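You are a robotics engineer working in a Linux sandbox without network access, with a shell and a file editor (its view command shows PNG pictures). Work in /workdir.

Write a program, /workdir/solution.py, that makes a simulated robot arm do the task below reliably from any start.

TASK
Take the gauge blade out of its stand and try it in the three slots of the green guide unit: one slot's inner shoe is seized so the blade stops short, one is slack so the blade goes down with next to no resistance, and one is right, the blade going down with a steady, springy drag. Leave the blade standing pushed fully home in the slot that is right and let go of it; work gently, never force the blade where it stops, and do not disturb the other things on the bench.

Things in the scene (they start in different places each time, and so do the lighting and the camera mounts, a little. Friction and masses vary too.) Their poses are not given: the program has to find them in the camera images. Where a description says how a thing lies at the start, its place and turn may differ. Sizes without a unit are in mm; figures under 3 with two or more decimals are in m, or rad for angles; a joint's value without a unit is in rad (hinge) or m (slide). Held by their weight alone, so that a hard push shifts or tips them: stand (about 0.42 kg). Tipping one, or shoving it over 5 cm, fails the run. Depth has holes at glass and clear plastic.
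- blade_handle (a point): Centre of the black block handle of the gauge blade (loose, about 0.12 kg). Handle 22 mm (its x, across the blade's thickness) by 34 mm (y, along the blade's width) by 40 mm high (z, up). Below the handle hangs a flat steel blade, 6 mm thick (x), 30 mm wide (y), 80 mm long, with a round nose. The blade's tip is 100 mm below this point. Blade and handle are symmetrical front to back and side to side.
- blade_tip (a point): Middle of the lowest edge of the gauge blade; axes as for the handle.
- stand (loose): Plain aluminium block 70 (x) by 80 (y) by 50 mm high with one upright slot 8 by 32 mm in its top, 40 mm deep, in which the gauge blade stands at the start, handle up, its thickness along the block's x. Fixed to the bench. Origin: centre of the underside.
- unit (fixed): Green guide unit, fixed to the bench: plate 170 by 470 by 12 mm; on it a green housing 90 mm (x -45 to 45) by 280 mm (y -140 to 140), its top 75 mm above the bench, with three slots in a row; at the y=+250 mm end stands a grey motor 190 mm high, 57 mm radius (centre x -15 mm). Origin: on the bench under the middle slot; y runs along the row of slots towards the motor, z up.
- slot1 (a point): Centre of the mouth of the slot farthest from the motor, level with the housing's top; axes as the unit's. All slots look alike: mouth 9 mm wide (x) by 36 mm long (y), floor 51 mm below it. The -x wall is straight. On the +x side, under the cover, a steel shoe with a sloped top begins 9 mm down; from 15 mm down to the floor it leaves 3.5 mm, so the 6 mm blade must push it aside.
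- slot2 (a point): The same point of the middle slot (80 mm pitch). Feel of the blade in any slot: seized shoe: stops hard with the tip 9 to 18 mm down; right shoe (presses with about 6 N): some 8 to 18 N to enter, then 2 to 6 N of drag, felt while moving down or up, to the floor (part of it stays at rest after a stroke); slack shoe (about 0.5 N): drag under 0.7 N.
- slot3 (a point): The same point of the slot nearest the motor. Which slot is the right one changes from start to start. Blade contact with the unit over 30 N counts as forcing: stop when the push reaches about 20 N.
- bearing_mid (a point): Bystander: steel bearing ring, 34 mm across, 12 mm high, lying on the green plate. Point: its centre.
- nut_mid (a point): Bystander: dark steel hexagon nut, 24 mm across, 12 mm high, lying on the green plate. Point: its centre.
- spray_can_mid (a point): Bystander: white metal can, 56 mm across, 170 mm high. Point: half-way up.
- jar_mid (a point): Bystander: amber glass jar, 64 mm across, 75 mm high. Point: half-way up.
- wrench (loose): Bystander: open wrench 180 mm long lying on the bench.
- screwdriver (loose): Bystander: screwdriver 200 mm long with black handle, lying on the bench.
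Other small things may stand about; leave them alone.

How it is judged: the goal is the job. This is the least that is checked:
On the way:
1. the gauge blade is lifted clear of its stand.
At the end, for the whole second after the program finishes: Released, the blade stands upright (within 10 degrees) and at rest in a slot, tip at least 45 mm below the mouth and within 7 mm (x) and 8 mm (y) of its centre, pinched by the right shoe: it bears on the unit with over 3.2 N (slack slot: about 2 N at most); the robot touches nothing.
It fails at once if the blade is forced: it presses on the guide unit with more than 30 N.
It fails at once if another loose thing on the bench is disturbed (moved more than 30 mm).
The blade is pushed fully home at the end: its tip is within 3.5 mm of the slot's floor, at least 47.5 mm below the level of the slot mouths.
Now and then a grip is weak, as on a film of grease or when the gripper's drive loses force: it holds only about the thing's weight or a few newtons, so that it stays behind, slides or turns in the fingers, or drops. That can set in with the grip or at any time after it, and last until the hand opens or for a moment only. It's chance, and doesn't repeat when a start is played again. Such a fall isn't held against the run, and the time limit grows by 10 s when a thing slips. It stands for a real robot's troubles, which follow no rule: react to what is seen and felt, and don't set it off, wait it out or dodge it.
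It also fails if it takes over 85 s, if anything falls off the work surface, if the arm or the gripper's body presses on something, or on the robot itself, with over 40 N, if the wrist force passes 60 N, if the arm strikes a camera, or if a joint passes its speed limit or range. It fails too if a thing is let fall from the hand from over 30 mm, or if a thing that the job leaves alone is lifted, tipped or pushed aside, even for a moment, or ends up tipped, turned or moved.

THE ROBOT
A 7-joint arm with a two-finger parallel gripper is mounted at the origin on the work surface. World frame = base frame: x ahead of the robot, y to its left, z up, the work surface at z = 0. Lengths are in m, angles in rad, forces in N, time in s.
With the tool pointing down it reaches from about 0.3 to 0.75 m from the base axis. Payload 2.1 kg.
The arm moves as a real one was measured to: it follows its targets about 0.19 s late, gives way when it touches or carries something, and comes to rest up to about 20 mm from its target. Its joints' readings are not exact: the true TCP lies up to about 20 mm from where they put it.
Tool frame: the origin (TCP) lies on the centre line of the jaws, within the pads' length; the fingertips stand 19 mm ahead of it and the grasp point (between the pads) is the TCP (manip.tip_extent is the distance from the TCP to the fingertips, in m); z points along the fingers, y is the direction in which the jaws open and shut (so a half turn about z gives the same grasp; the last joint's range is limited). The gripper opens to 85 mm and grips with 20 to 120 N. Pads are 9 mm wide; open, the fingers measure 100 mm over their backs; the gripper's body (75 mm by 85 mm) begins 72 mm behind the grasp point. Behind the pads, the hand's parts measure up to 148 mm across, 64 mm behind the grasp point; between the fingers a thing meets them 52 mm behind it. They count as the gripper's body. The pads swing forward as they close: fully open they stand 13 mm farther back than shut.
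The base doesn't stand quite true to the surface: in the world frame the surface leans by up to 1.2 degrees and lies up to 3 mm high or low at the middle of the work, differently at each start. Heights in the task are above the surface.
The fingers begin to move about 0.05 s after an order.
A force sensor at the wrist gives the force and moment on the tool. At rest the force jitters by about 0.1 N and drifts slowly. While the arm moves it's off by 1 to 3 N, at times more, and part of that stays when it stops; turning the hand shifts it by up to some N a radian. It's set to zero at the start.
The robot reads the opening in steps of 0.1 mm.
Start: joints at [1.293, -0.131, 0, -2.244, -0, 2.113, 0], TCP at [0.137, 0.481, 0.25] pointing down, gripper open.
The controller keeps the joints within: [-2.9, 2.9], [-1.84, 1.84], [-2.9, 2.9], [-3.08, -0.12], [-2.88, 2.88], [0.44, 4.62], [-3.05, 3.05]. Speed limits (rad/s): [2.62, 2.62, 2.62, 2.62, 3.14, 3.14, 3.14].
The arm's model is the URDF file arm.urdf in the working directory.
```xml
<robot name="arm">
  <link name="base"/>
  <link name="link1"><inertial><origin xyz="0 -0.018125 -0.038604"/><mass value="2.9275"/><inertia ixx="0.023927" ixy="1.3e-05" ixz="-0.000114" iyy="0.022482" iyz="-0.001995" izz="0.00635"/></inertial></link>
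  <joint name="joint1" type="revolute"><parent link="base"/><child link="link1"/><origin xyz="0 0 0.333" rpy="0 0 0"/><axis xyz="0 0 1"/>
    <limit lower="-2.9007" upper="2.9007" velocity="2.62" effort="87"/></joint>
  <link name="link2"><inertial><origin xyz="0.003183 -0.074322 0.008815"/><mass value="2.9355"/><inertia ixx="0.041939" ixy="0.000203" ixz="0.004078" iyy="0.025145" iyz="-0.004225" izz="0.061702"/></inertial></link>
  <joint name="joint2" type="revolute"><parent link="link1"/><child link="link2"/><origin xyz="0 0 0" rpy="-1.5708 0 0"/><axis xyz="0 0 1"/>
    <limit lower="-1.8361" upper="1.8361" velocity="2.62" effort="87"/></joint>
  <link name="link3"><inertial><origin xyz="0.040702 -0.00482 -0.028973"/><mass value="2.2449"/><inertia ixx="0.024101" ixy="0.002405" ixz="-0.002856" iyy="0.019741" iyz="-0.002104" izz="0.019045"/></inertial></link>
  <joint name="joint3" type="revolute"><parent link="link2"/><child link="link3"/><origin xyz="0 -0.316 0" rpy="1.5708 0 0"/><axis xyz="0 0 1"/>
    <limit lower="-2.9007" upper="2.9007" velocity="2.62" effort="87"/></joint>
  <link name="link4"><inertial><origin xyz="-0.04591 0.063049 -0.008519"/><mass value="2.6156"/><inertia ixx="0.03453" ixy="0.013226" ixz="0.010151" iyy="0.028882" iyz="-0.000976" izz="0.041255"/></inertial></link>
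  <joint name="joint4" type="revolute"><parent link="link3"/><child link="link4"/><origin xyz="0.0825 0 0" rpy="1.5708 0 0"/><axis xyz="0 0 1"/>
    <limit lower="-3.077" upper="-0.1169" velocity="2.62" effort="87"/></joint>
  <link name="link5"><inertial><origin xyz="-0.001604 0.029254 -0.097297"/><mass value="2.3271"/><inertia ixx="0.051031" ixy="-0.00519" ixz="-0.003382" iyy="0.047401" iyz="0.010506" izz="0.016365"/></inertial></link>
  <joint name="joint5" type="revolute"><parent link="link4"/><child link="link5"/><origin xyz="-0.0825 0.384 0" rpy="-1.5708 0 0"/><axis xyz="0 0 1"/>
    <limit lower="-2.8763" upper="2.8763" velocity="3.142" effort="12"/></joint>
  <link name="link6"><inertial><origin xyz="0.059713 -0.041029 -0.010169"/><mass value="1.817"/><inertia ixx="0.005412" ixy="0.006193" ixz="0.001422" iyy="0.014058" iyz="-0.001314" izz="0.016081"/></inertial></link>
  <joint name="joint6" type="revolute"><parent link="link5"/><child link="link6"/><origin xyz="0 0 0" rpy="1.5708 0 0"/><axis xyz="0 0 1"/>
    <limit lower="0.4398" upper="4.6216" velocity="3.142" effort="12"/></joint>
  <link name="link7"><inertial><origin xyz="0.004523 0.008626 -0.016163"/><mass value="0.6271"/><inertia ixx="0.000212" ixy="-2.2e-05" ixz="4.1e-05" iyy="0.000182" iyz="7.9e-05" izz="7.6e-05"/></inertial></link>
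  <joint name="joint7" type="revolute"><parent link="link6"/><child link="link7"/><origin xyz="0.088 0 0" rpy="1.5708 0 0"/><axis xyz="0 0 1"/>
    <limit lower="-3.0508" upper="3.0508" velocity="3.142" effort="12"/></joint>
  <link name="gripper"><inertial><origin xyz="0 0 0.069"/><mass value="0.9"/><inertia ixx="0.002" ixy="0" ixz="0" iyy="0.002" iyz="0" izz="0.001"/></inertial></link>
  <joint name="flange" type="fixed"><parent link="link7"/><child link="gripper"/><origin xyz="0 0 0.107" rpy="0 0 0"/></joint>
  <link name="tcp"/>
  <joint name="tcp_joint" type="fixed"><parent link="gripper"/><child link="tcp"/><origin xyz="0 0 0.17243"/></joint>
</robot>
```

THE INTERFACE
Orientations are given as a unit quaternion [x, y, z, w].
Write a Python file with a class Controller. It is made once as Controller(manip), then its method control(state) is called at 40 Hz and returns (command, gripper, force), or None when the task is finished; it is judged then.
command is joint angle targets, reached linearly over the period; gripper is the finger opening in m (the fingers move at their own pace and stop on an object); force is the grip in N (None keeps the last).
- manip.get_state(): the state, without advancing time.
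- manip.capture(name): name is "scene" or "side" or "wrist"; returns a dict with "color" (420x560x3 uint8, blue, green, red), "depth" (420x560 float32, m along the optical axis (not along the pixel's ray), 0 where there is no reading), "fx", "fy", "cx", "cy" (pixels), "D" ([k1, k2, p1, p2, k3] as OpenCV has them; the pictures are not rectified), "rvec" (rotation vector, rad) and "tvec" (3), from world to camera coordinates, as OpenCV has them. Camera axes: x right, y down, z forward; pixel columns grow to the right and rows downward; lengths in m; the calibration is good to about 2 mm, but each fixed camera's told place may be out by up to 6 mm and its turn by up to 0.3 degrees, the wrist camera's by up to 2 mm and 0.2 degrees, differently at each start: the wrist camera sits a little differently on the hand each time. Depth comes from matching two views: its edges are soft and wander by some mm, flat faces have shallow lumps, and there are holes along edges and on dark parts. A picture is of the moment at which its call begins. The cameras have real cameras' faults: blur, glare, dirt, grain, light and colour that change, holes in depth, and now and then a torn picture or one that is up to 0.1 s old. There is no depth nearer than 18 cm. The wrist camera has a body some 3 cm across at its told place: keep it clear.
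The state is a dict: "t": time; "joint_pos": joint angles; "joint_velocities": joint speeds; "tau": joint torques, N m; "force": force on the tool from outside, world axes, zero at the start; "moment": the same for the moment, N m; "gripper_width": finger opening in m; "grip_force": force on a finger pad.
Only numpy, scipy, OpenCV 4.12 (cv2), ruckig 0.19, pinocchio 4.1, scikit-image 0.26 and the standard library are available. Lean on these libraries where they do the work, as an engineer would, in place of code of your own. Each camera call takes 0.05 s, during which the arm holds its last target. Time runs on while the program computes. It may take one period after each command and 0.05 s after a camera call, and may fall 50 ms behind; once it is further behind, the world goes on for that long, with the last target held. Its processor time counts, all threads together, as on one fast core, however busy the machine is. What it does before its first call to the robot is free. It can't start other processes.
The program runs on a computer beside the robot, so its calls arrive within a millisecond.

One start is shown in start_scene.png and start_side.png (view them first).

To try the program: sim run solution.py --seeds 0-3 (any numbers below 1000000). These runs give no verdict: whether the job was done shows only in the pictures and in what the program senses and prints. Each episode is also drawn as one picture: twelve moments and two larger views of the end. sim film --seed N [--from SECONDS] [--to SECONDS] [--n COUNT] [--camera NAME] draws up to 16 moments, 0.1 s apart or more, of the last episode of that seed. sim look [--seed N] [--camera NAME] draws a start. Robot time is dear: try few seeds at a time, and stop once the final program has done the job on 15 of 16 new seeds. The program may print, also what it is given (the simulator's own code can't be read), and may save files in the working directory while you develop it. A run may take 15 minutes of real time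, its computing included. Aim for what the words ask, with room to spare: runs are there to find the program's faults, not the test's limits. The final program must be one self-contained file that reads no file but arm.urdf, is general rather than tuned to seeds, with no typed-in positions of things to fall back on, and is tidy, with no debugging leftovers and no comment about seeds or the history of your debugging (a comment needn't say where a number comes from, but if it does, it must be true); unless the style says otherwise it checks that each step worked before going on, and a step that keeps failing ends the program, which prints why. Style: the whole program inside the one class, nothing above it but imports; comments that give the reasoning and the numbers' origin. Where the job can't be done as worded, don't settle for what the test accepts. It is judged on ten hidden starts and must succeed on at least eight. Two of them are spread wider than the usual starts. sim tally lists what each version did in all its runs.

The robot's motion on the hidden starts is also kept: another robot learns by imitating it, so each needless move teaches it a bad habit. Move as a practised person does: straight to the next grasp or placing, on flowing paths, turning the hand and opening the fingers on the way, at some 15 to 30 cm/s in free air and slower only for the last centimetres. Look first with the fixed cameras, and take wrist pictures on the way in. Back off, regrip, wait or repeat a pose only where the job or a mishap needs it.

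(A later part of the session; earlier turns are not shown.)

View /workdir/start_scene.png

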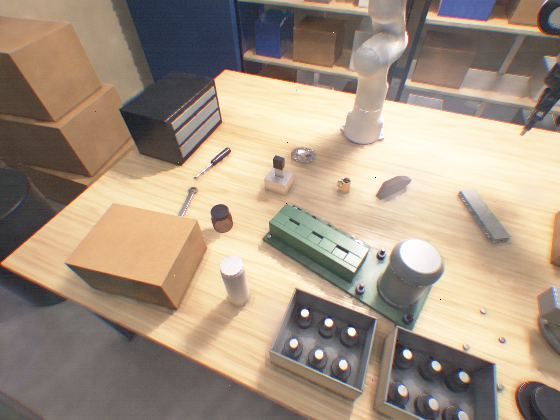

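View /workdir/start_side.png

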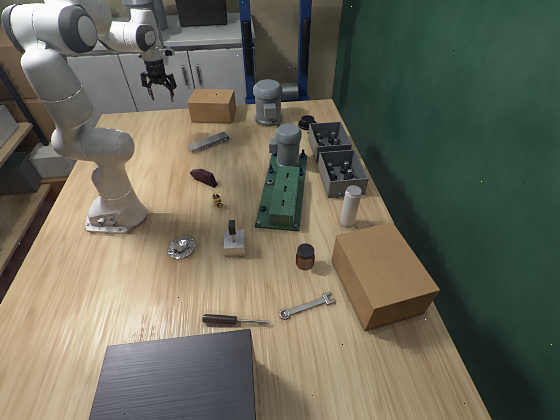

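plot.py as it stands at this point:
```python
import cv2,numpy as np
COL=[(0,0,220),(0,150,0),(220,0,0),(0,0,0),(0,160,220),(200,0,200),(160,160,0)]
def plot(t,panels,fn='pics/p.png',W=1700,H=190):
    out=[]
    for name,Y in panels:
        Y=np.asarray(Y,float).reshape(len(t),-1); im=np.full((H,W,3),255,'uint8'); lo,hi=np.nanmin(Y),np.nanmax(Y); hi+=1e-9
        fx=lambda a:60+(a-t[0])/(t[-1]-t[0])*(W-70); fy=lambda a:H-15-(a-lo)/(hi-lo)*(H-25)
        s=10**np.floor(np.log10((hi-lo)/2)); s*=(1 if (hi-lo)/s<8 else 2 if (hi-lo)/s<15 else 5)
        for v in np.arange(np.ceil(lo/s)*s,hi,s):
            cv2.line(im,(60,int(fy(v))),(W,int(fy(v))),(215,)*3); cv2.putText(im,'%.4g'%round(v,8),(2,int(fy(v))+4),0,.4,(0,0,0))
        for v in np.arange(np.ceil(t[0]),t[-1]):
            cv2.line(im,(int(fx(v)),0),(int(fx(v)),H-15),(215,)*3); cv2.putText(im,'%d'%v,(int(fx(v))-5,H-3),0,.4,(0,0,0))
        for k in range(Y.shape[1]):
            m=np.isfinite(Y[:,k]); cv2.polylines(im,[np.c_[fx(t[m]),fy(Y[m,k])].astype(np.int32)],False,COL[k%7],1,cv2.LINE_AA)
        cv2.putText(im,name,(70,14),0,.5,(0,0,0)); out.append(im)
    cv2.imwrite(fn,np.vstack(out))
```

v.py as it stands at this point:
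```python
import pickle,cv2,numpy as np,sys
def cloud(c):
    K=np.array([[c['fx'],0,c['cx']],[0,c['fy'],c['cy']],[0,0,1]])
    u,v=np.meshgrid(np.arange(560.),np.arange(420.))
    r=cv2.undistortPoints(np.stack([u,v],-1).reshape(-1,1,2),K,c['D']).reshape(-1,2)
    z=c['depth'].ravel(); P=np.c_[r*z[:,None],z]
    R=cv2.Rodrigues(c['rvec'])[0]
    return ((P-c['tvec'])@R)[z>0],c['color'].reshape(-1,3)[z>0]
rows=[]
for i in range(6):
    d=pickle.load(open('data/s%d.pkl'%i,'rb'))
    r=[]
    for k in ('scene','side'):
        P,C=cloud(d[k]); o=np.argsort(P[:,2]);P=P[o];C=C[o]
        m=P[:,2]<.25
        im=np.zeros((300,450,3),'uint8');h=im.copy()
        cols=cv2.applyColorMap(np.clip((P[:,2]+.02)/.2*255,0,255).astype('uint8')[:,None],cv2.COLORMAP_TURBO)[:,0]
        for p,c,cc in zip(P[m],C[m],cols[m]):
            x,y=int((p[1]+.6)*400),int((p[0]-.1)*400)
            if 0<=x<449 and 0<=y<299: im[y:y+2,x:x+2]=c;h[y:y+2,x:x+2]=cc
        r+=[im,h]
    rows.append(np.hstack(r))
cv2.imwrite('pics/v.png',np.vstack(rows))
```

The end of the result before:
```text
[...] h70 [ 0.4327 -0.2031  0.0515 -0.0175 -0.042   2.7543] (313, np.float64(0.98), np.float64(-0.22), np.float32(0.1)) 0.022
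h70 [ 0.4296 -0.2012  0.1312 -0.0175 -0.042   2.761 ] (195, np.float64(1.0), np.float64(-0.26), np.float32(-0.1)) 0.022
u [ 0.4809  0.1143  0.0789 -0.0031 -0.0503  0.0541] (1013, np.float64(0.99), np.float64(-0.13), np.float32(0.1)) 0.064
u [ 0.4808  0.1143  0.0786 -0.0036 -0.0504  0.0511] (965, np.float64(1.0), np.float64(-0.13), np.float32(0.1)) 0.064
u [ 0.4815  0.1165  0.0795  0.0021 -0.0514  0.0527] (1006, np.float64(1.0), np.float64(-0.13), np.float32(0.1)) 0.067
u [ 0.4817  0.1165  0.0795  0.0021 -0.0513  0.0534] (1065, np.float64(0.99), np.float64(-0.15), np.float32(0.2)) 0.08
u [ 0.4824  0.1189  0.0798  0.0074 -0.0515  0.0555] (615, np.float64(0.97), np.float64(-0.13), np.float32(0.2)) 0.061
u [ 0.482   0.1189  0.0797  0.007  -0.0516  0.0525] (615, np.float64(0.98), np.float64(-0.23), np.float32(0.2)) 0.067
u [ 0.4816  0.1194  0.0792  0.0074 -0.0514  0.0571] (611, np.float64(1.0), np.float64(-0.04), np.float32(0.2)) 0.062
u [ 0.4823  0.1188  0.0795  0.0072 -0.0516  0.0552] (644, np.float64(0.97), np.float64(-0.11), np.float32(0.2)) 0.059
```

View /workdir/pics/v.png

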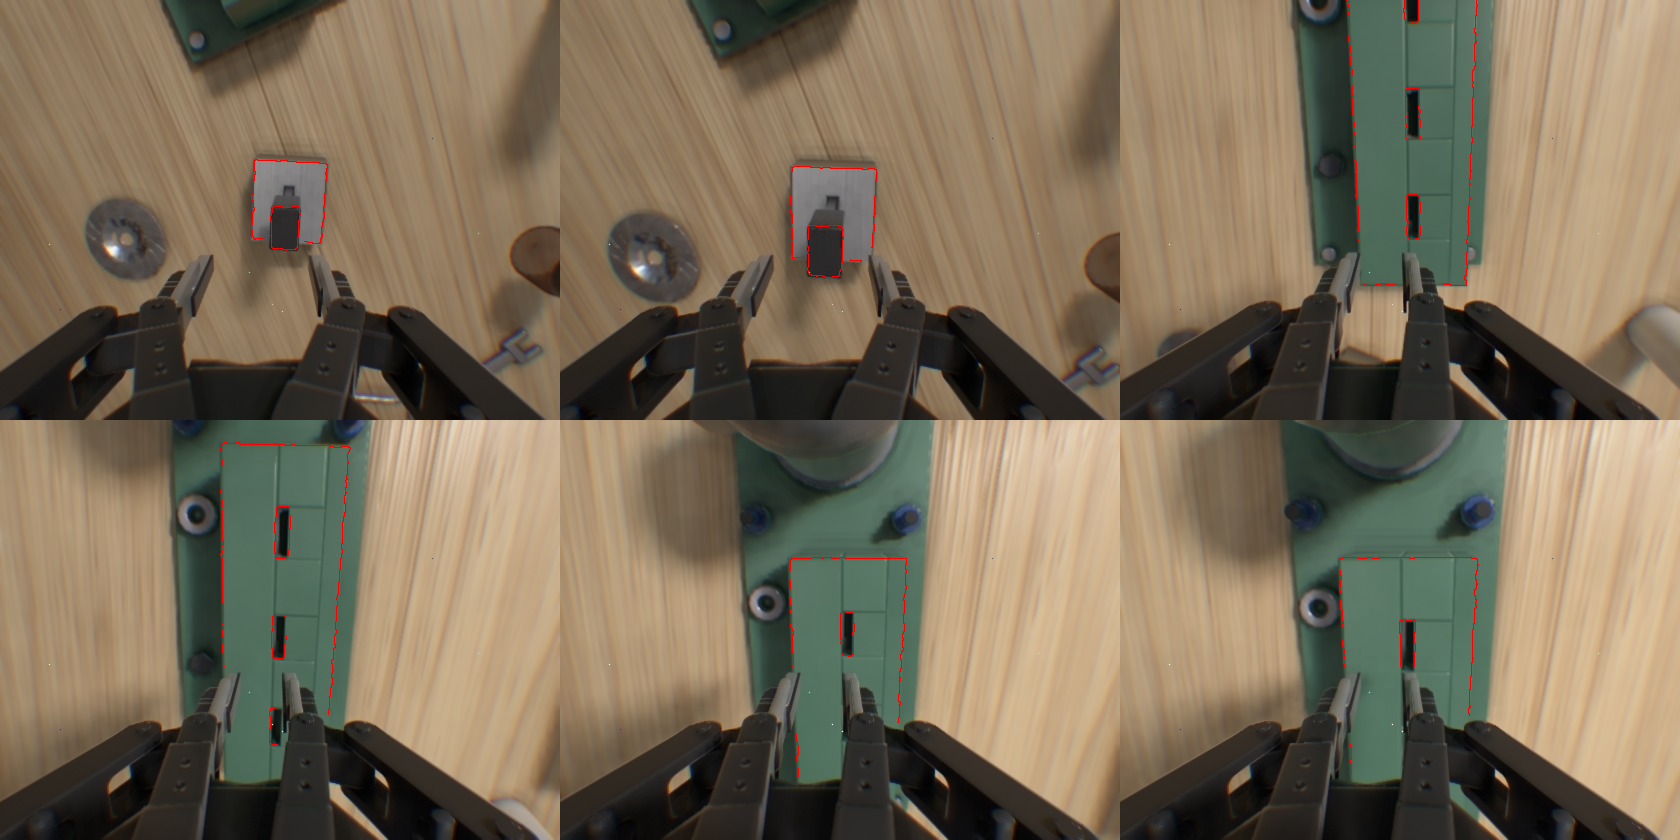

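```bash
cd /workdir; cat > solution.py <<'E'
from collections import deque

import cv2
import numpy as np
import pinocchio as pin
from ruckig import InputParameter, Ruckig, Trajectory
from scipy.optimize import least_squares


class Controller:
    JOINT_K = np.array([40., 30, 50, 25, 35, 25, 10])
    JOINT_D = np.array([4., 6, 5, 5, 3, 2, 1])
    FLANGE_K = np.array([400.] * 3 + [15.] * 3)
    FLANGE_D = np.array([37.] * 3 + [2.] * 3)
    FRICTION = np.array([.85, 1., .7, .9, .7, .77, .44])
    LEAD = 0.09
    SLOTS = (-.08, 0., .08)
    UNIT = np.array([[0, 0, .045, .14]] + [[0, y, .0045, .018] for y in SLOTS])
    STAND = np.array([[0, 0, .035, .04]])
    HANDLE = np.array([[0, 0, .011, .017]])

    class Failure(Exception):
        pass

    def __init__(self, manip):
        cv2.setNumThreads(1)
        self.manip = manip
        self.model = pin.buildModelFromUrdf("arm.urdf")
        self.data = self.model.createData()
        self.tcp = self.model.getFrameId("tcp")
        self.flange = self.model.getFrameId("gripper")
        self.rays = {}
        self.strokes = []
        self.planned = deque(maxlen=12)
        self.forces = deque(maxlen=10)
        self.trim = np.zeros(7)
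        self.push = np.zeros(3)
        self.creep = np.zeros(6)
        self.touching = False
        self.opening, self.grip = .085, 50.
        self.job = self.work()

    def control(self, state):
        self.state = state
        self.forces.append(state["force"])
        try:
            ahead = next(self.job)
        except StopIteration:
            return None
        except self.Failure as why:
            print("Stopped:", why)
            return None
        return self.servo(ahead or 0.), self.opening, self.grip

    def note(self, *a):
        pass

    def work(self):
        self.survey()
        self.q_ref = self.state["joint_pos"].copy()
        T = self.fk(self.q_ref)
        self.goal = np.r_[T[:3, 3], 0, 0, np.arctan2(T[1, 0], T[0, 0])]
        self.t_last = self.state["t"]
        self.planned.append(np.r_[self.t_last, self.q_ref])
        self.tip = np.array([0, 0, .1])
        # grasp
        self.opening = .048
        yaw = self.hand_yaw(self.stand)
        def aim(h):
            return self.over(self.stand, [0, 0, .06 + h], yaw, np.zeros(3))
        def look(pic):
            s = self.fit_face(pic, self.stand, self.STAND, .05, .028)
            if s is not None:
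                self.stand = s
            return s is not None
        self.move(aim(.14), .3)
        yield from self.approach(look, aim, .05, .15, .002, .025)
        self.move(aim(0), .1)
        yield from self.arrive()
        self.opening = 0.
        yield from self.wait(.5)
        pic = yield from self.picture()
        look(pic)
        T = self.fk(self.state["joint_pos"])
        self.tip = T[:3, :3].T @ (self.stand[:3] + self.axes(self.stand) @ [0, 0, -.04] - T[:3, 3])
        self.note("tip", self.tip, self.state["gripper_width"])
        self.move(aim(.10), .2)
        yield from self.arrive(.04)
        yield from self.picture()
        self.unit[3:5] = self.stand[3:5]
        yaw = self.hand_yaw(self.unit)
        for y in self.SLOTS:
            def aim(h):
                return self.over(self.unit, [-.0007, y, h], yaw, self.tip)
            def look(pic):
                s = self.fit_face(pic, self.unit, self.UNIT, .075, .028 if y < -.01 else .008)
                if s is not None:
                    self.unit = s
                return s is not None
            self.move(aim(.03))
            yield from self.picture()
            yield from self.approach(look, aim, .005, .05, .001, .004)
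            feel = yield from self.probe(y)
            yield from self.picture()
            if feel == "right":
                break
            self.move(aim(.025), .12)
            yield from self.arrive(.02)
            self.touching = False
        yield from self.wait(.3)
        self.opening = .045
        yield from self.wait(.3)
        self.touching = False
        self.move(aim(.04), .2)
        yield from self.arrive()
        yield from self.picture()

    def approach(self, look, aim, gate, speed, tolerance, early):
        yield from self.arrive(.035)
        for _ in range(14):
            before = aim(gate)
            pic = yield from self.picture()
            if not look(pic):
                continue
            after = aim(gate)
            change = after - before
            self.note("look", change * 1e3)
            self.move(after, speed)
            left = self.goal - self.reference(self.state["t"])[0]
            if np.hypot(*change[:2]) < tolerance and abs(change[2]) < .002 and np.linalg.norm(left[:2]) < 2 * tolerance:
                yield from self.arrive(early)
                return
            yield from self.wait(.05)
        raise self.Failure("no steady view")

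    def probe(self, y):
        up = self.axes(self.unit)[:, 2]
        zero = np.median(self.forces, axis=0)
        push, speed, peak, drags, stalled = 0., 0., 0., [], 0
        t = self.state["t"]
        while True:
            dt, t = self.state["t"] - t, self.state["t"]
            T = self.fk(self.state["joint_pos"])
            depth = up @ (self.unit[:3] - T[:3, 3] - T[:3, :3] @ self.tip)
            force = up @ (self.state["force"] - zero)
            self.touching = depth > 0
            speed = min(speed + .15 * dt, .03 if depth < .044 else .02)
            self.creep[:3] = -speed * up
            self.goal += self.creep * dt
            lag = up @ (T[:3, 3] - self.reference(t)[0][:3]) - speed * self.LEAD
            self.goal[:3] += up * (lag - np.clip(lag, -.001, .003))
            drag = np.median(drags) if drags else 0.
            limit = 20. if depth < .024 else drag + 8
            push += dt * 2.5 * (limit - force) * np.clip((lag - .001) / .002, -.3, 1)
            push = np.clip(push, 0, max(force + 2, 0))
            self.push = -push * up
            self.dbg = (depth * 1e3, force, push, lag * 1e3)
            if depth < .024:
                peak = max(peak, force)
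            elif depth < .044:
                drags.append(force)
            stalled = stalled + 1 if force > limit - 2 else 0
            if stalled >= 6:
                feel = "seized" if depth < .04 else "right"
                break
            if depth > .03 and peak < 4 and drag < 1.5:
                feel = "slack"
                break
            yield
        self.note(feel, depth, peak, drag)
        self.creep[:], self.push[:] = 0, 0
        if feel != "slack":
            self.goal[:3] += up * (up @ (T[:3, 3] - self.goal[:3]))
        return feel

    def hand_yaw(self, pose):
        best = np.arctan2(pose[1], pose[0]) - 1.
        return np.pi / 2 + np.pi * np.round((best - pose[5] - np.pi / 2) / np.pi)

    def over(self, pose, place, yaw, point):
        x = pose + [0, 0, 0, 0, 0, yaw]
        x[:3] += self.axes(pose) @ place - self.hand_axes(x) @ point
        return x

    def wait(self, seconds):
        end = self.state["t"] + seconds
        while self.state["t"] < end:
            yield

    def arrive(self, within=.0003):
        while np.linalg.norm((self.goal - self.reference(self.state["t"])[0])[:3]) > within:
            yield

    def picture(self):
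        yield .025
        pic = self.manip.capture("wrist")
        self.state = self.manip.get_state()
        return pic

    # ---- motion
    def fk(self, q):
        pin.framesForwardKinematics(self.model, self.data, q)
        return self.data.oMf[self.tcp].homogeneous.copy()

    def jacobian(self, q, frame):
        return pin.computeFrameJacobian(self.model, self.data, q, frame, pin.LOCAL_WORLD_ALIGNED).copy()

    @staticmethod
    def axes(pose):
        return pin.exp3(np.array([pose[3], pose[4], 0.])) @ pin.exp3(np.array([0., 0., pose[5]]))

    def hand_axes(self, pose):
        return self.axes(pose) * [1, -1, -1]

    def move(self, goal, speed=.28, accel=.7):
        step = goal - self.goal
        size = max(np.linalg.norm(step[:3]), .2 * np.linalg.norm(step[3:]), 1e-5)
        order = InputParameter(1)
        order.target_position = [1.]
        order.max_velocity = [speed / size]
        order.max_acceleration = [accel / size]
        order.max_jerk = [5 * accel / size]
        profile = Trajectory(1)
        Ruckig(1).calculate(order, profile)
        self.strokes.append((self.state["t"] + self.LEAD, step, profile))
        self.goal = goal.copy()

    def reference(self, t):
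        x, v, a = self.goal.copy(), self.creep.copy(), np.zeros(6)
        for start, step, profile in self.strokes:
            if t < start + profile.duration:
                (s,), (ds,), (dds,) = profile.at_time(max(t - start, 0))
                x += (s - 1) * step
                v += ds * step
                a += dds * step
        return x, v, a

    def servo(self, ahead):
        t, q = self.state["t"], self.state["joint_pos"]
        dt, self.t_last = min(t - self.t_last, .1), t
        self.strokes = [s for s in self.strokes if t < s[0] + s[2].duration]
        x, v, a = self.reference(t + self.LEAD + ahead)
        R = self.hand_axes(x)
        for _ in range(2):
            T, J_tcp = self.fk(self.q_ref), self.jacobian(self.q_ref, self.tcp)
            inverse = np.linalg.inv(np.vstack([J_tcp, np.eye(7)[2]]))[:, :6]
            self.q_ref = self.q_ref + inverse @ np.r_[x[:3] - T[:3, 3], pin.log3(R @ T[:3, :3].T)]
        dq, ddq = inverse @ v, inverse @ a
        self.planned.append(np.r_[t + self.LEAD + ahead, self.q_ref])
        times, *joints = np.array(self.planned).T
        error = np.array([np.interp(t, times, joint) for joint in joints]) - q
        self.error = error
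        J = self.jacobian(self.q_ref, self.flange)
        K = np.diag(self.JOINT_K) + J.T * self.FLANGE_K @ J
        D = np.diag(self.JOINT_D) + J.T * self.FLANGE_D @ J
        if not self.touching:
            self.trim += 3 * dt * K @ np.clip(error, -.004, .004)
        inertial = (pin.rnea(self.model, self.data, self.q_ref, dq, ddq)
                    - pin.computeGeneralizedGravity(self.model, self.data, self.q_ref))
        friction = .9 * self.FRICTION * np.tanh((dq + 6 * error) / .008)
        torque = inertial + .1 * ddq + D @ dq + friction + self.trim + J_tcp[:3].T @ self.push
        return self.q_ref + .7 * error + np.linalg.solve(K, torque)

    # ---- vision
    def points(self, pic, origin, axes):
        if pic["fx"] not in self.rays:
            K = np.array([[pic["fx"], 0, pic["cx"]], [0, pic["fy"], pic["cy"]], [0, 0, 1]])
            rows, cols = pic["depth"].shape
            uv = np.dstack(np.meshgrid(np.arange(cols), np.arange(rows))).astype(np.float32)
            xy = cv2.undistortPoints(uv.reshape(-1, 1, 2), K, pic["D"]).reshape(rows, cols, 2)
            self.rays[pic["fx"]] = np.dstack([xy, np.ones((rows, cols), np.float32)])
        depth = cv2.medianBlur(pic["depth"], 3)
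        depth[depth == 0] = np.nan
        R = cv2.Rodrigues(pic["rvec"])[0]
        return cv2.transform(self.rays[pic["fx"]] * depth[..., None],
                             axes.T @ np.c_[R.T, -R.T @ pic["tvec"] - origin])

    @staticmethod
    def plane(P, bands):
        A = np.c_[P[:, :2], np.ones(len(P))]
        c = np.array([0, 0, np.median(P[:, 2])])
        for band in bands:
            near = np.abs(P[:, 2] - A @ c) < band
            c = np.linalg.lstsq(A[near], P[near, 2], rcond=None)[0]
        return c

    @staticmethod
    def blobs(P, cell=.006):
        i, j = ((P[:, :2] + 1) / cell).astype(int).T
        grid = np.zeros((int(2 / cell) + 1,) * 2, np.uint8)
        grid[i, j] = 1
        label = cv2.connectedComponents(grid)[1][i, j]
        return [P[label == k] for k in np.flatnonzero(np.bincount(label) >= 12)]

    @staticmethod
    def box(P):
        angles = np.radians(np.arange(180.))
        ways = np.stack([np.cos(angles), np.sin(angles)])
        low, high = np.percentile(P[::1 + len(P) // 800, :2] @ ways, [1.5, 98.5], axis=0)
        size = high - low
        k = np.argmin(size[:90] * size[90:])
        pair = [k, k + 90] if size[k] < size[k + 90] else [k + 90, k]
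        return ways[:, pair] @ (low + high)[pair] / 2, angles[pair[0]], size[pair]

    def survey(self):
        clouds, planes = [], []
        for name in ("scene", "side"):
            P = self.points(self.manip.capture(name), np.zeros(3), np.eye(3)).reshape(-1, 3)
            r = np.hypot(P[:, 0], P[:, 1])
            P = P[(r > .2) & (r < .95) & (P[:, 0] > 0) & (np.abs(P[:, 2] - .1) < .14)]
            c = self.plane(P[P[:, 2] < .03][::10], (.02, .01, .005, .003))
            P[:, 2] -= P[:, :2] @ c[:2] + c[2]
            clouds.append(P[P[:, 2] > .008])
            planes.append(c)
        P, c = np.vstack(clouds), np.mean(planes, axis=0)
        self.state = self.manip.get_state()
        boxes = [self.box(b) for b in self.blobs(P[np.abs(P[:, 2] - .075) < .007]) if len(b) > 300]
        xy, yaw, size = min(boxes, key=lambda b: np.abs(b[2] - [.09, .275]).sum())
        along, tall = .25 * np.array([-np.sin(yaw), np.cos(yaw)]), P[P[:, 2] > .16, :2]
        if np.sum(np.linalg.norm(tall - xy - along, axis=1) < .06) < np.sum(np.linalg.norm(tall - xy + along, axis=1) < .06):
            yaw -= np.pi
        self.unit = np.r_[xy, c @ [*xy, 1] + .075, c[1], -c[0], yaw]
        found = []
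        for b in self.blobs(P[np.abs(P[:, 2] - .125) < .012]):
            xy, yaw, size = self.box(b)
            d = np.linalg.norm(P[:, :2] - xy, axis=1)
            top = P[(d < .06) & (np.abs(P[:, 2] - .05) < .005)]
            if size[1] < .06 and len(top) > 50 and np.sum((d < .025) & (P[:, 2] > .145)) < 6:
                turn = self.box(top)[1]
                found.append((len(top), xy, turn + np.round((yaw - turn) / (np.pi / 2)) * np.pi / 2))
        _, xy, yaw = max(found, key=lambda f: f[0])
        self.stand = np.r_[xy, c @ [*xy, 1] + .05, c[1], -c[0], yaw]

    @staticmethod
    def outline_gap(x, y, rects):
        gap = None
        for cx, cy, half_x, half_y in rects:
            inside = np.maximum(np.abs(x - cx) - half_x, np.abs(y - cy) - half_y)
            gap = inside if gap is None else np.maximum(gap, -inside)
        return gap

    def fit_face(self, pic, guess, rects, height, reach):
        A = self.axes(guess)
        P = self.points(pic, guess[:3], A)
        S = P[::7, ::7].reshape(-1, 3)
        S = S[(np.abs(S[:, 2] + height) < .035) & (np.hypot(S[:, 0], S[:, 1]) < .3)]
        if len(S) < 300:
            return None
        c = self.plane(S, (.015, .006, .003, .002))
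        x, y, z = cv2.split(P)
        h = z - np.float32(c[0]) * x - np.float32(c[1]) * y - np.float32(c[2] + height)
        near = (np.abs(x) < rects[0, 2] + reach + .005) & (np.abs(y) < rects[0, 3] + reach + .005)
        top = near & (np.abs(h) < .007)
        if top.sum() < 150:
            return None
        level = np.median(h[top])
        h -= level

        def grow(mask, n):
            return cv2.dilate(mask.astype(np.uint8), np.ones((n, n), np.uint8)) > 0

        hidden = grow(~grow(np.isfinite(h), 5), 5) | (h > .004)
        edge = near & (np.abs(h) < .003) & grow(~(h > -.003), 3) & grow(h < -.006, 7) & ~grow(hidden, 9)
        x, y = x[edge].astype(float), y[edge].astype(float)
        if len(x) < 40:
            return None
        gx, gy = np.mgrid[-reach:reach + 1e-4:.004, -reach:reach + 1e-4:.004].reshape(2, -1, 1)
        few = slice(None, None, 1 + len(x) // 120)
        k = np.minimum(np.abs(self.outline_gap(x[few] - gx, y[few] - gy, rects)), .005).sum(1).argmin()

        def gaps(p):
            u, v, cos, sin = x - p[0], y - p[1], np.cos(p[2]), np.sin(p[2])
            return self.outline_gap(cos * u + sin * v, cos * v - sin * u, rects) + .0009

        fit = least_squares(gaps, [gx[k, 0], gy[k, 0], 0], loss="soft_l1", f_scale=.0007,
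                            x_scale=[1, 1, 20], max_nfev=15, ftol=1e-4)
        self.note("fit", len(x), np.mean(np.abs(fit.fun) < .0015))
        if np.mean(np.abs(fit.fun) < .0015) < .7:
            return None
        dx, dy, turn = fit.x
        normal = A @ [-c[0], -c[1], 1]
        return np.r_[guess[:3] + A @ [dx, dy, c @ [dx, dy, 1] + height + level],
                     -normal[1], normal[0], guess[5] + turn]
E
cat > wrap.txt <<'E'

import pickle,os,traceback
_Base=Controller
class _Spy:
    def __init__(s,m,c): s.m=m;s.c=c;s.tip_extent=m.tip_extent
    def get_state(s): return s.m.get_state()
    def capture(s,n):
        p=s.m.capture(n); s.c.pics.append(dict(p,name=n,st=s.c.state)); return p
class Controller(_Base):
    def __init__(s,m):
        np.set_printoptions(precision=3,suppress=True,linewidth=200)
        s.pics=[];s.log=[];s.notes=[];s.dbg=(np.nan,)*4
        super().__init__(_Spy(m,s))
    def note(s,*a):
        s.notes.append('%.2f '%s.state['t']+' '.join('%.4g'%x if isinstance(x,(float,np.floating)) else str(x) for x in a))
    def hook(s,st,r): return r
    def control(s,st):
        s.dbg=(np.nan,)*4
        try: r=super().control(st)
        except Exception: traceback.print_exc(); print(traceback.format_exc()); r=None
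        if r is None:
            n=len(os.listdir('data')); pickle.dump((s.log,s.pics,s.notes),open('data/r%d.pkl'%n,'wb')); print('saved r%d'%n)
            print('\n'.join(x for x in s.notes if x.split()[1] not in ('fit','look','blade'))); return None
        r=s.hook(st,r)
        s.log.append(dict(st,cmd=r[0],err=s.error,dbg=s.dbg,open=r[1],trim=s.trim.copy())); return r
E
cat > show.py <<'E'
import solution,pickle,numpy as np,sys,cv2
from plot import plot
c=solution.Controller(None)
log,pics,notes=pickle.load(open('data/r%s.pkl'%sys.argv[1],'rb'))
a,b=(float(sys.argv[2]),float(sys.argv[3])) if len(sys.argv)>2 else (0,99)
log=[l for l in log if a<=l['t']<=b]
print('\n'.join(n for n in notes if a<=float(n.split()[0])<=b))
g=lambda k:np.array([l[k] for l in log]); t=g('t');q=g('joint_pos')
J=np.array([c.jacobian(x,c.tcp) for x in q]);e=np.einsum('nij,nj->ni',J,g('err'));v=np.einsum('nij,nj->ni',J,g('joint_velocities'))
d=g('dbg')
plot(t,[('tip err',np.clip((e[:,:3]+np.cross(e[:,3:],[0,0,-.1]))*1e3,-6,6)),('v',v[:,:3]),('z',[c.fk(x)[2,3] for x in q]),('F',g('force')),('depth,force,push,lag',np.nan_to_num(d)),('width,grip',np.c_[g('gripper_width')*1e3,g('grip_force')]),('moment',g('moment'))],H=210)
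ims=[cv2.putText(cv2.resize(p['color'][130:330,190:350],None,fx=1.5,fy=1.5),'%d %.2f'%(i,p['st']['t']),(3,15),0,.5,(0,0,255)) for i,p in enumerate(pics) if p['name']=='wrist' and a<=p['st']['t']<=b]
ims+=[ims[0]*0]*(-len(ims)%7)
cv2.imwrite('pics/v.png',np.vstack([np.hstack(ims[i:i+7]) for i in range(0,len(ims),7)]))
E
cat solution.py wrap.txt > dev.py; sim run dev.py --seeds 3; python show.py 7
```

View /workdir/pics/p.png

View /workdir/pics/v.png

```text
seed 3: ran (19.4 s)
  peaks (forces smoothed over 0.04 s; joint_speed as a share of its limit): {'wrist_N': 18.29, 'joint_speed': 0.37}
  printed:
    saved r7
    5.10 tip [-0.002  0.001  0.1  ] 0.02058
    9.00 seized 0.01509 18.78 0
    12.00 slack 0.03009 2.44 0.4681
    16.35 right 0.05166 14.19 3.29
seed 3 drawn, picture: /workdir/pics/film_8_3.png
1 run
2.92 fit 261 0.9655
2.92 look [  9.413  -9.893  12.798 -20.092 -21.699 -65.546]
3.05 fit 288 0.941
3.05 look [-0.345 -0.237 -0.494 -0.825  0.84  -2.049]
3.17 fit 269 0.9814
3.17 look [-0.343  0.221 -0.333 -0.332  0.438  5.385]
3.30 fit 269 0.9888
3.30 look [ 0.014 -0.132 -0.031  0.237 -0.007  4.008]
3.42 fit 281 0.9573
3.42 look [-0.108  0.268 -0.021  0.301 -0.3   -3.358]
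3.55 fit 308 0.9773
3.55 look [-0.156  0.619 -0.119  0.249 -0.175  1.552]
3.67 fit 301 0.9834
3.67 look [-0.219  0.496 -0.156  0.372 -0.154 -3.198]
5.10 fit 337 0.9703
5.10 tip [-0.002  0.001  0.1  ] 0.02058
7.05 fit 867 0.9919
7.05 look [13.747 -4.509 11.219 12.121 -7.712 -0.564]
7.17 fit 880 1
7.17 look [ 0.247  0.531  0.09   1.324 -0.346  2.974]
7.30 fit 877 0.9977
7.30 look [-0.091  0.374 -0.066  0.346 -0.078 -1.459]
7.42 fit 883 0.974
7.42 look [-0.059 -0.348 -0.063 -0.232 -0.115 -0.031]
7.55 fit 887 0.9944
7.55 look [ 0.006 -0.148 -0.11  -0.109 -0.013  0.893]
7.67 fit 849 0.9882
7.67 look [-0.059 -0.117 -0.104 -0.1    0.036  0.451]
9.00 seized 0.01509 18.78 0
10.18 fit 865 0.9942
10.18 look [ 0.967  0.846  0.762  2.861 -0.708 -1.087]
10.32 fit 990 0.9899
10.32 look [ 0.084  0.635  0.187  1.534 -0.117 -1.887]
10.45 fit 937 0.9947
10.45 look [ 0.017  0.294 -0.016  0.57   0.049  0.232]
10.57 fit 947 0.9968
10.57 look [-0.017 -0.041  0.026 -0.033 -0.191  0.766]
12.00 slack 0.03009 2.44 0.4681
13.32 fit 675 0.9911
13.32 look [ 0.506  0.913  0.509  3.499 -0.154  0.417]
13.45 fit 569 0.9701
13.45 look [0.138 0.578 0.093 1.192 0.108 2.122]
13.57 fit 518 0.9865
13.57 look [-0.04   0.311 -0.002  0.49  -0.031 -3.002]
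13.70 fit 476 0.9811
13.70 look [-0.195  0.065 -0.023  0.314 -0.091  1.064]
16.35 right 0.05166 14.19 3.29
```

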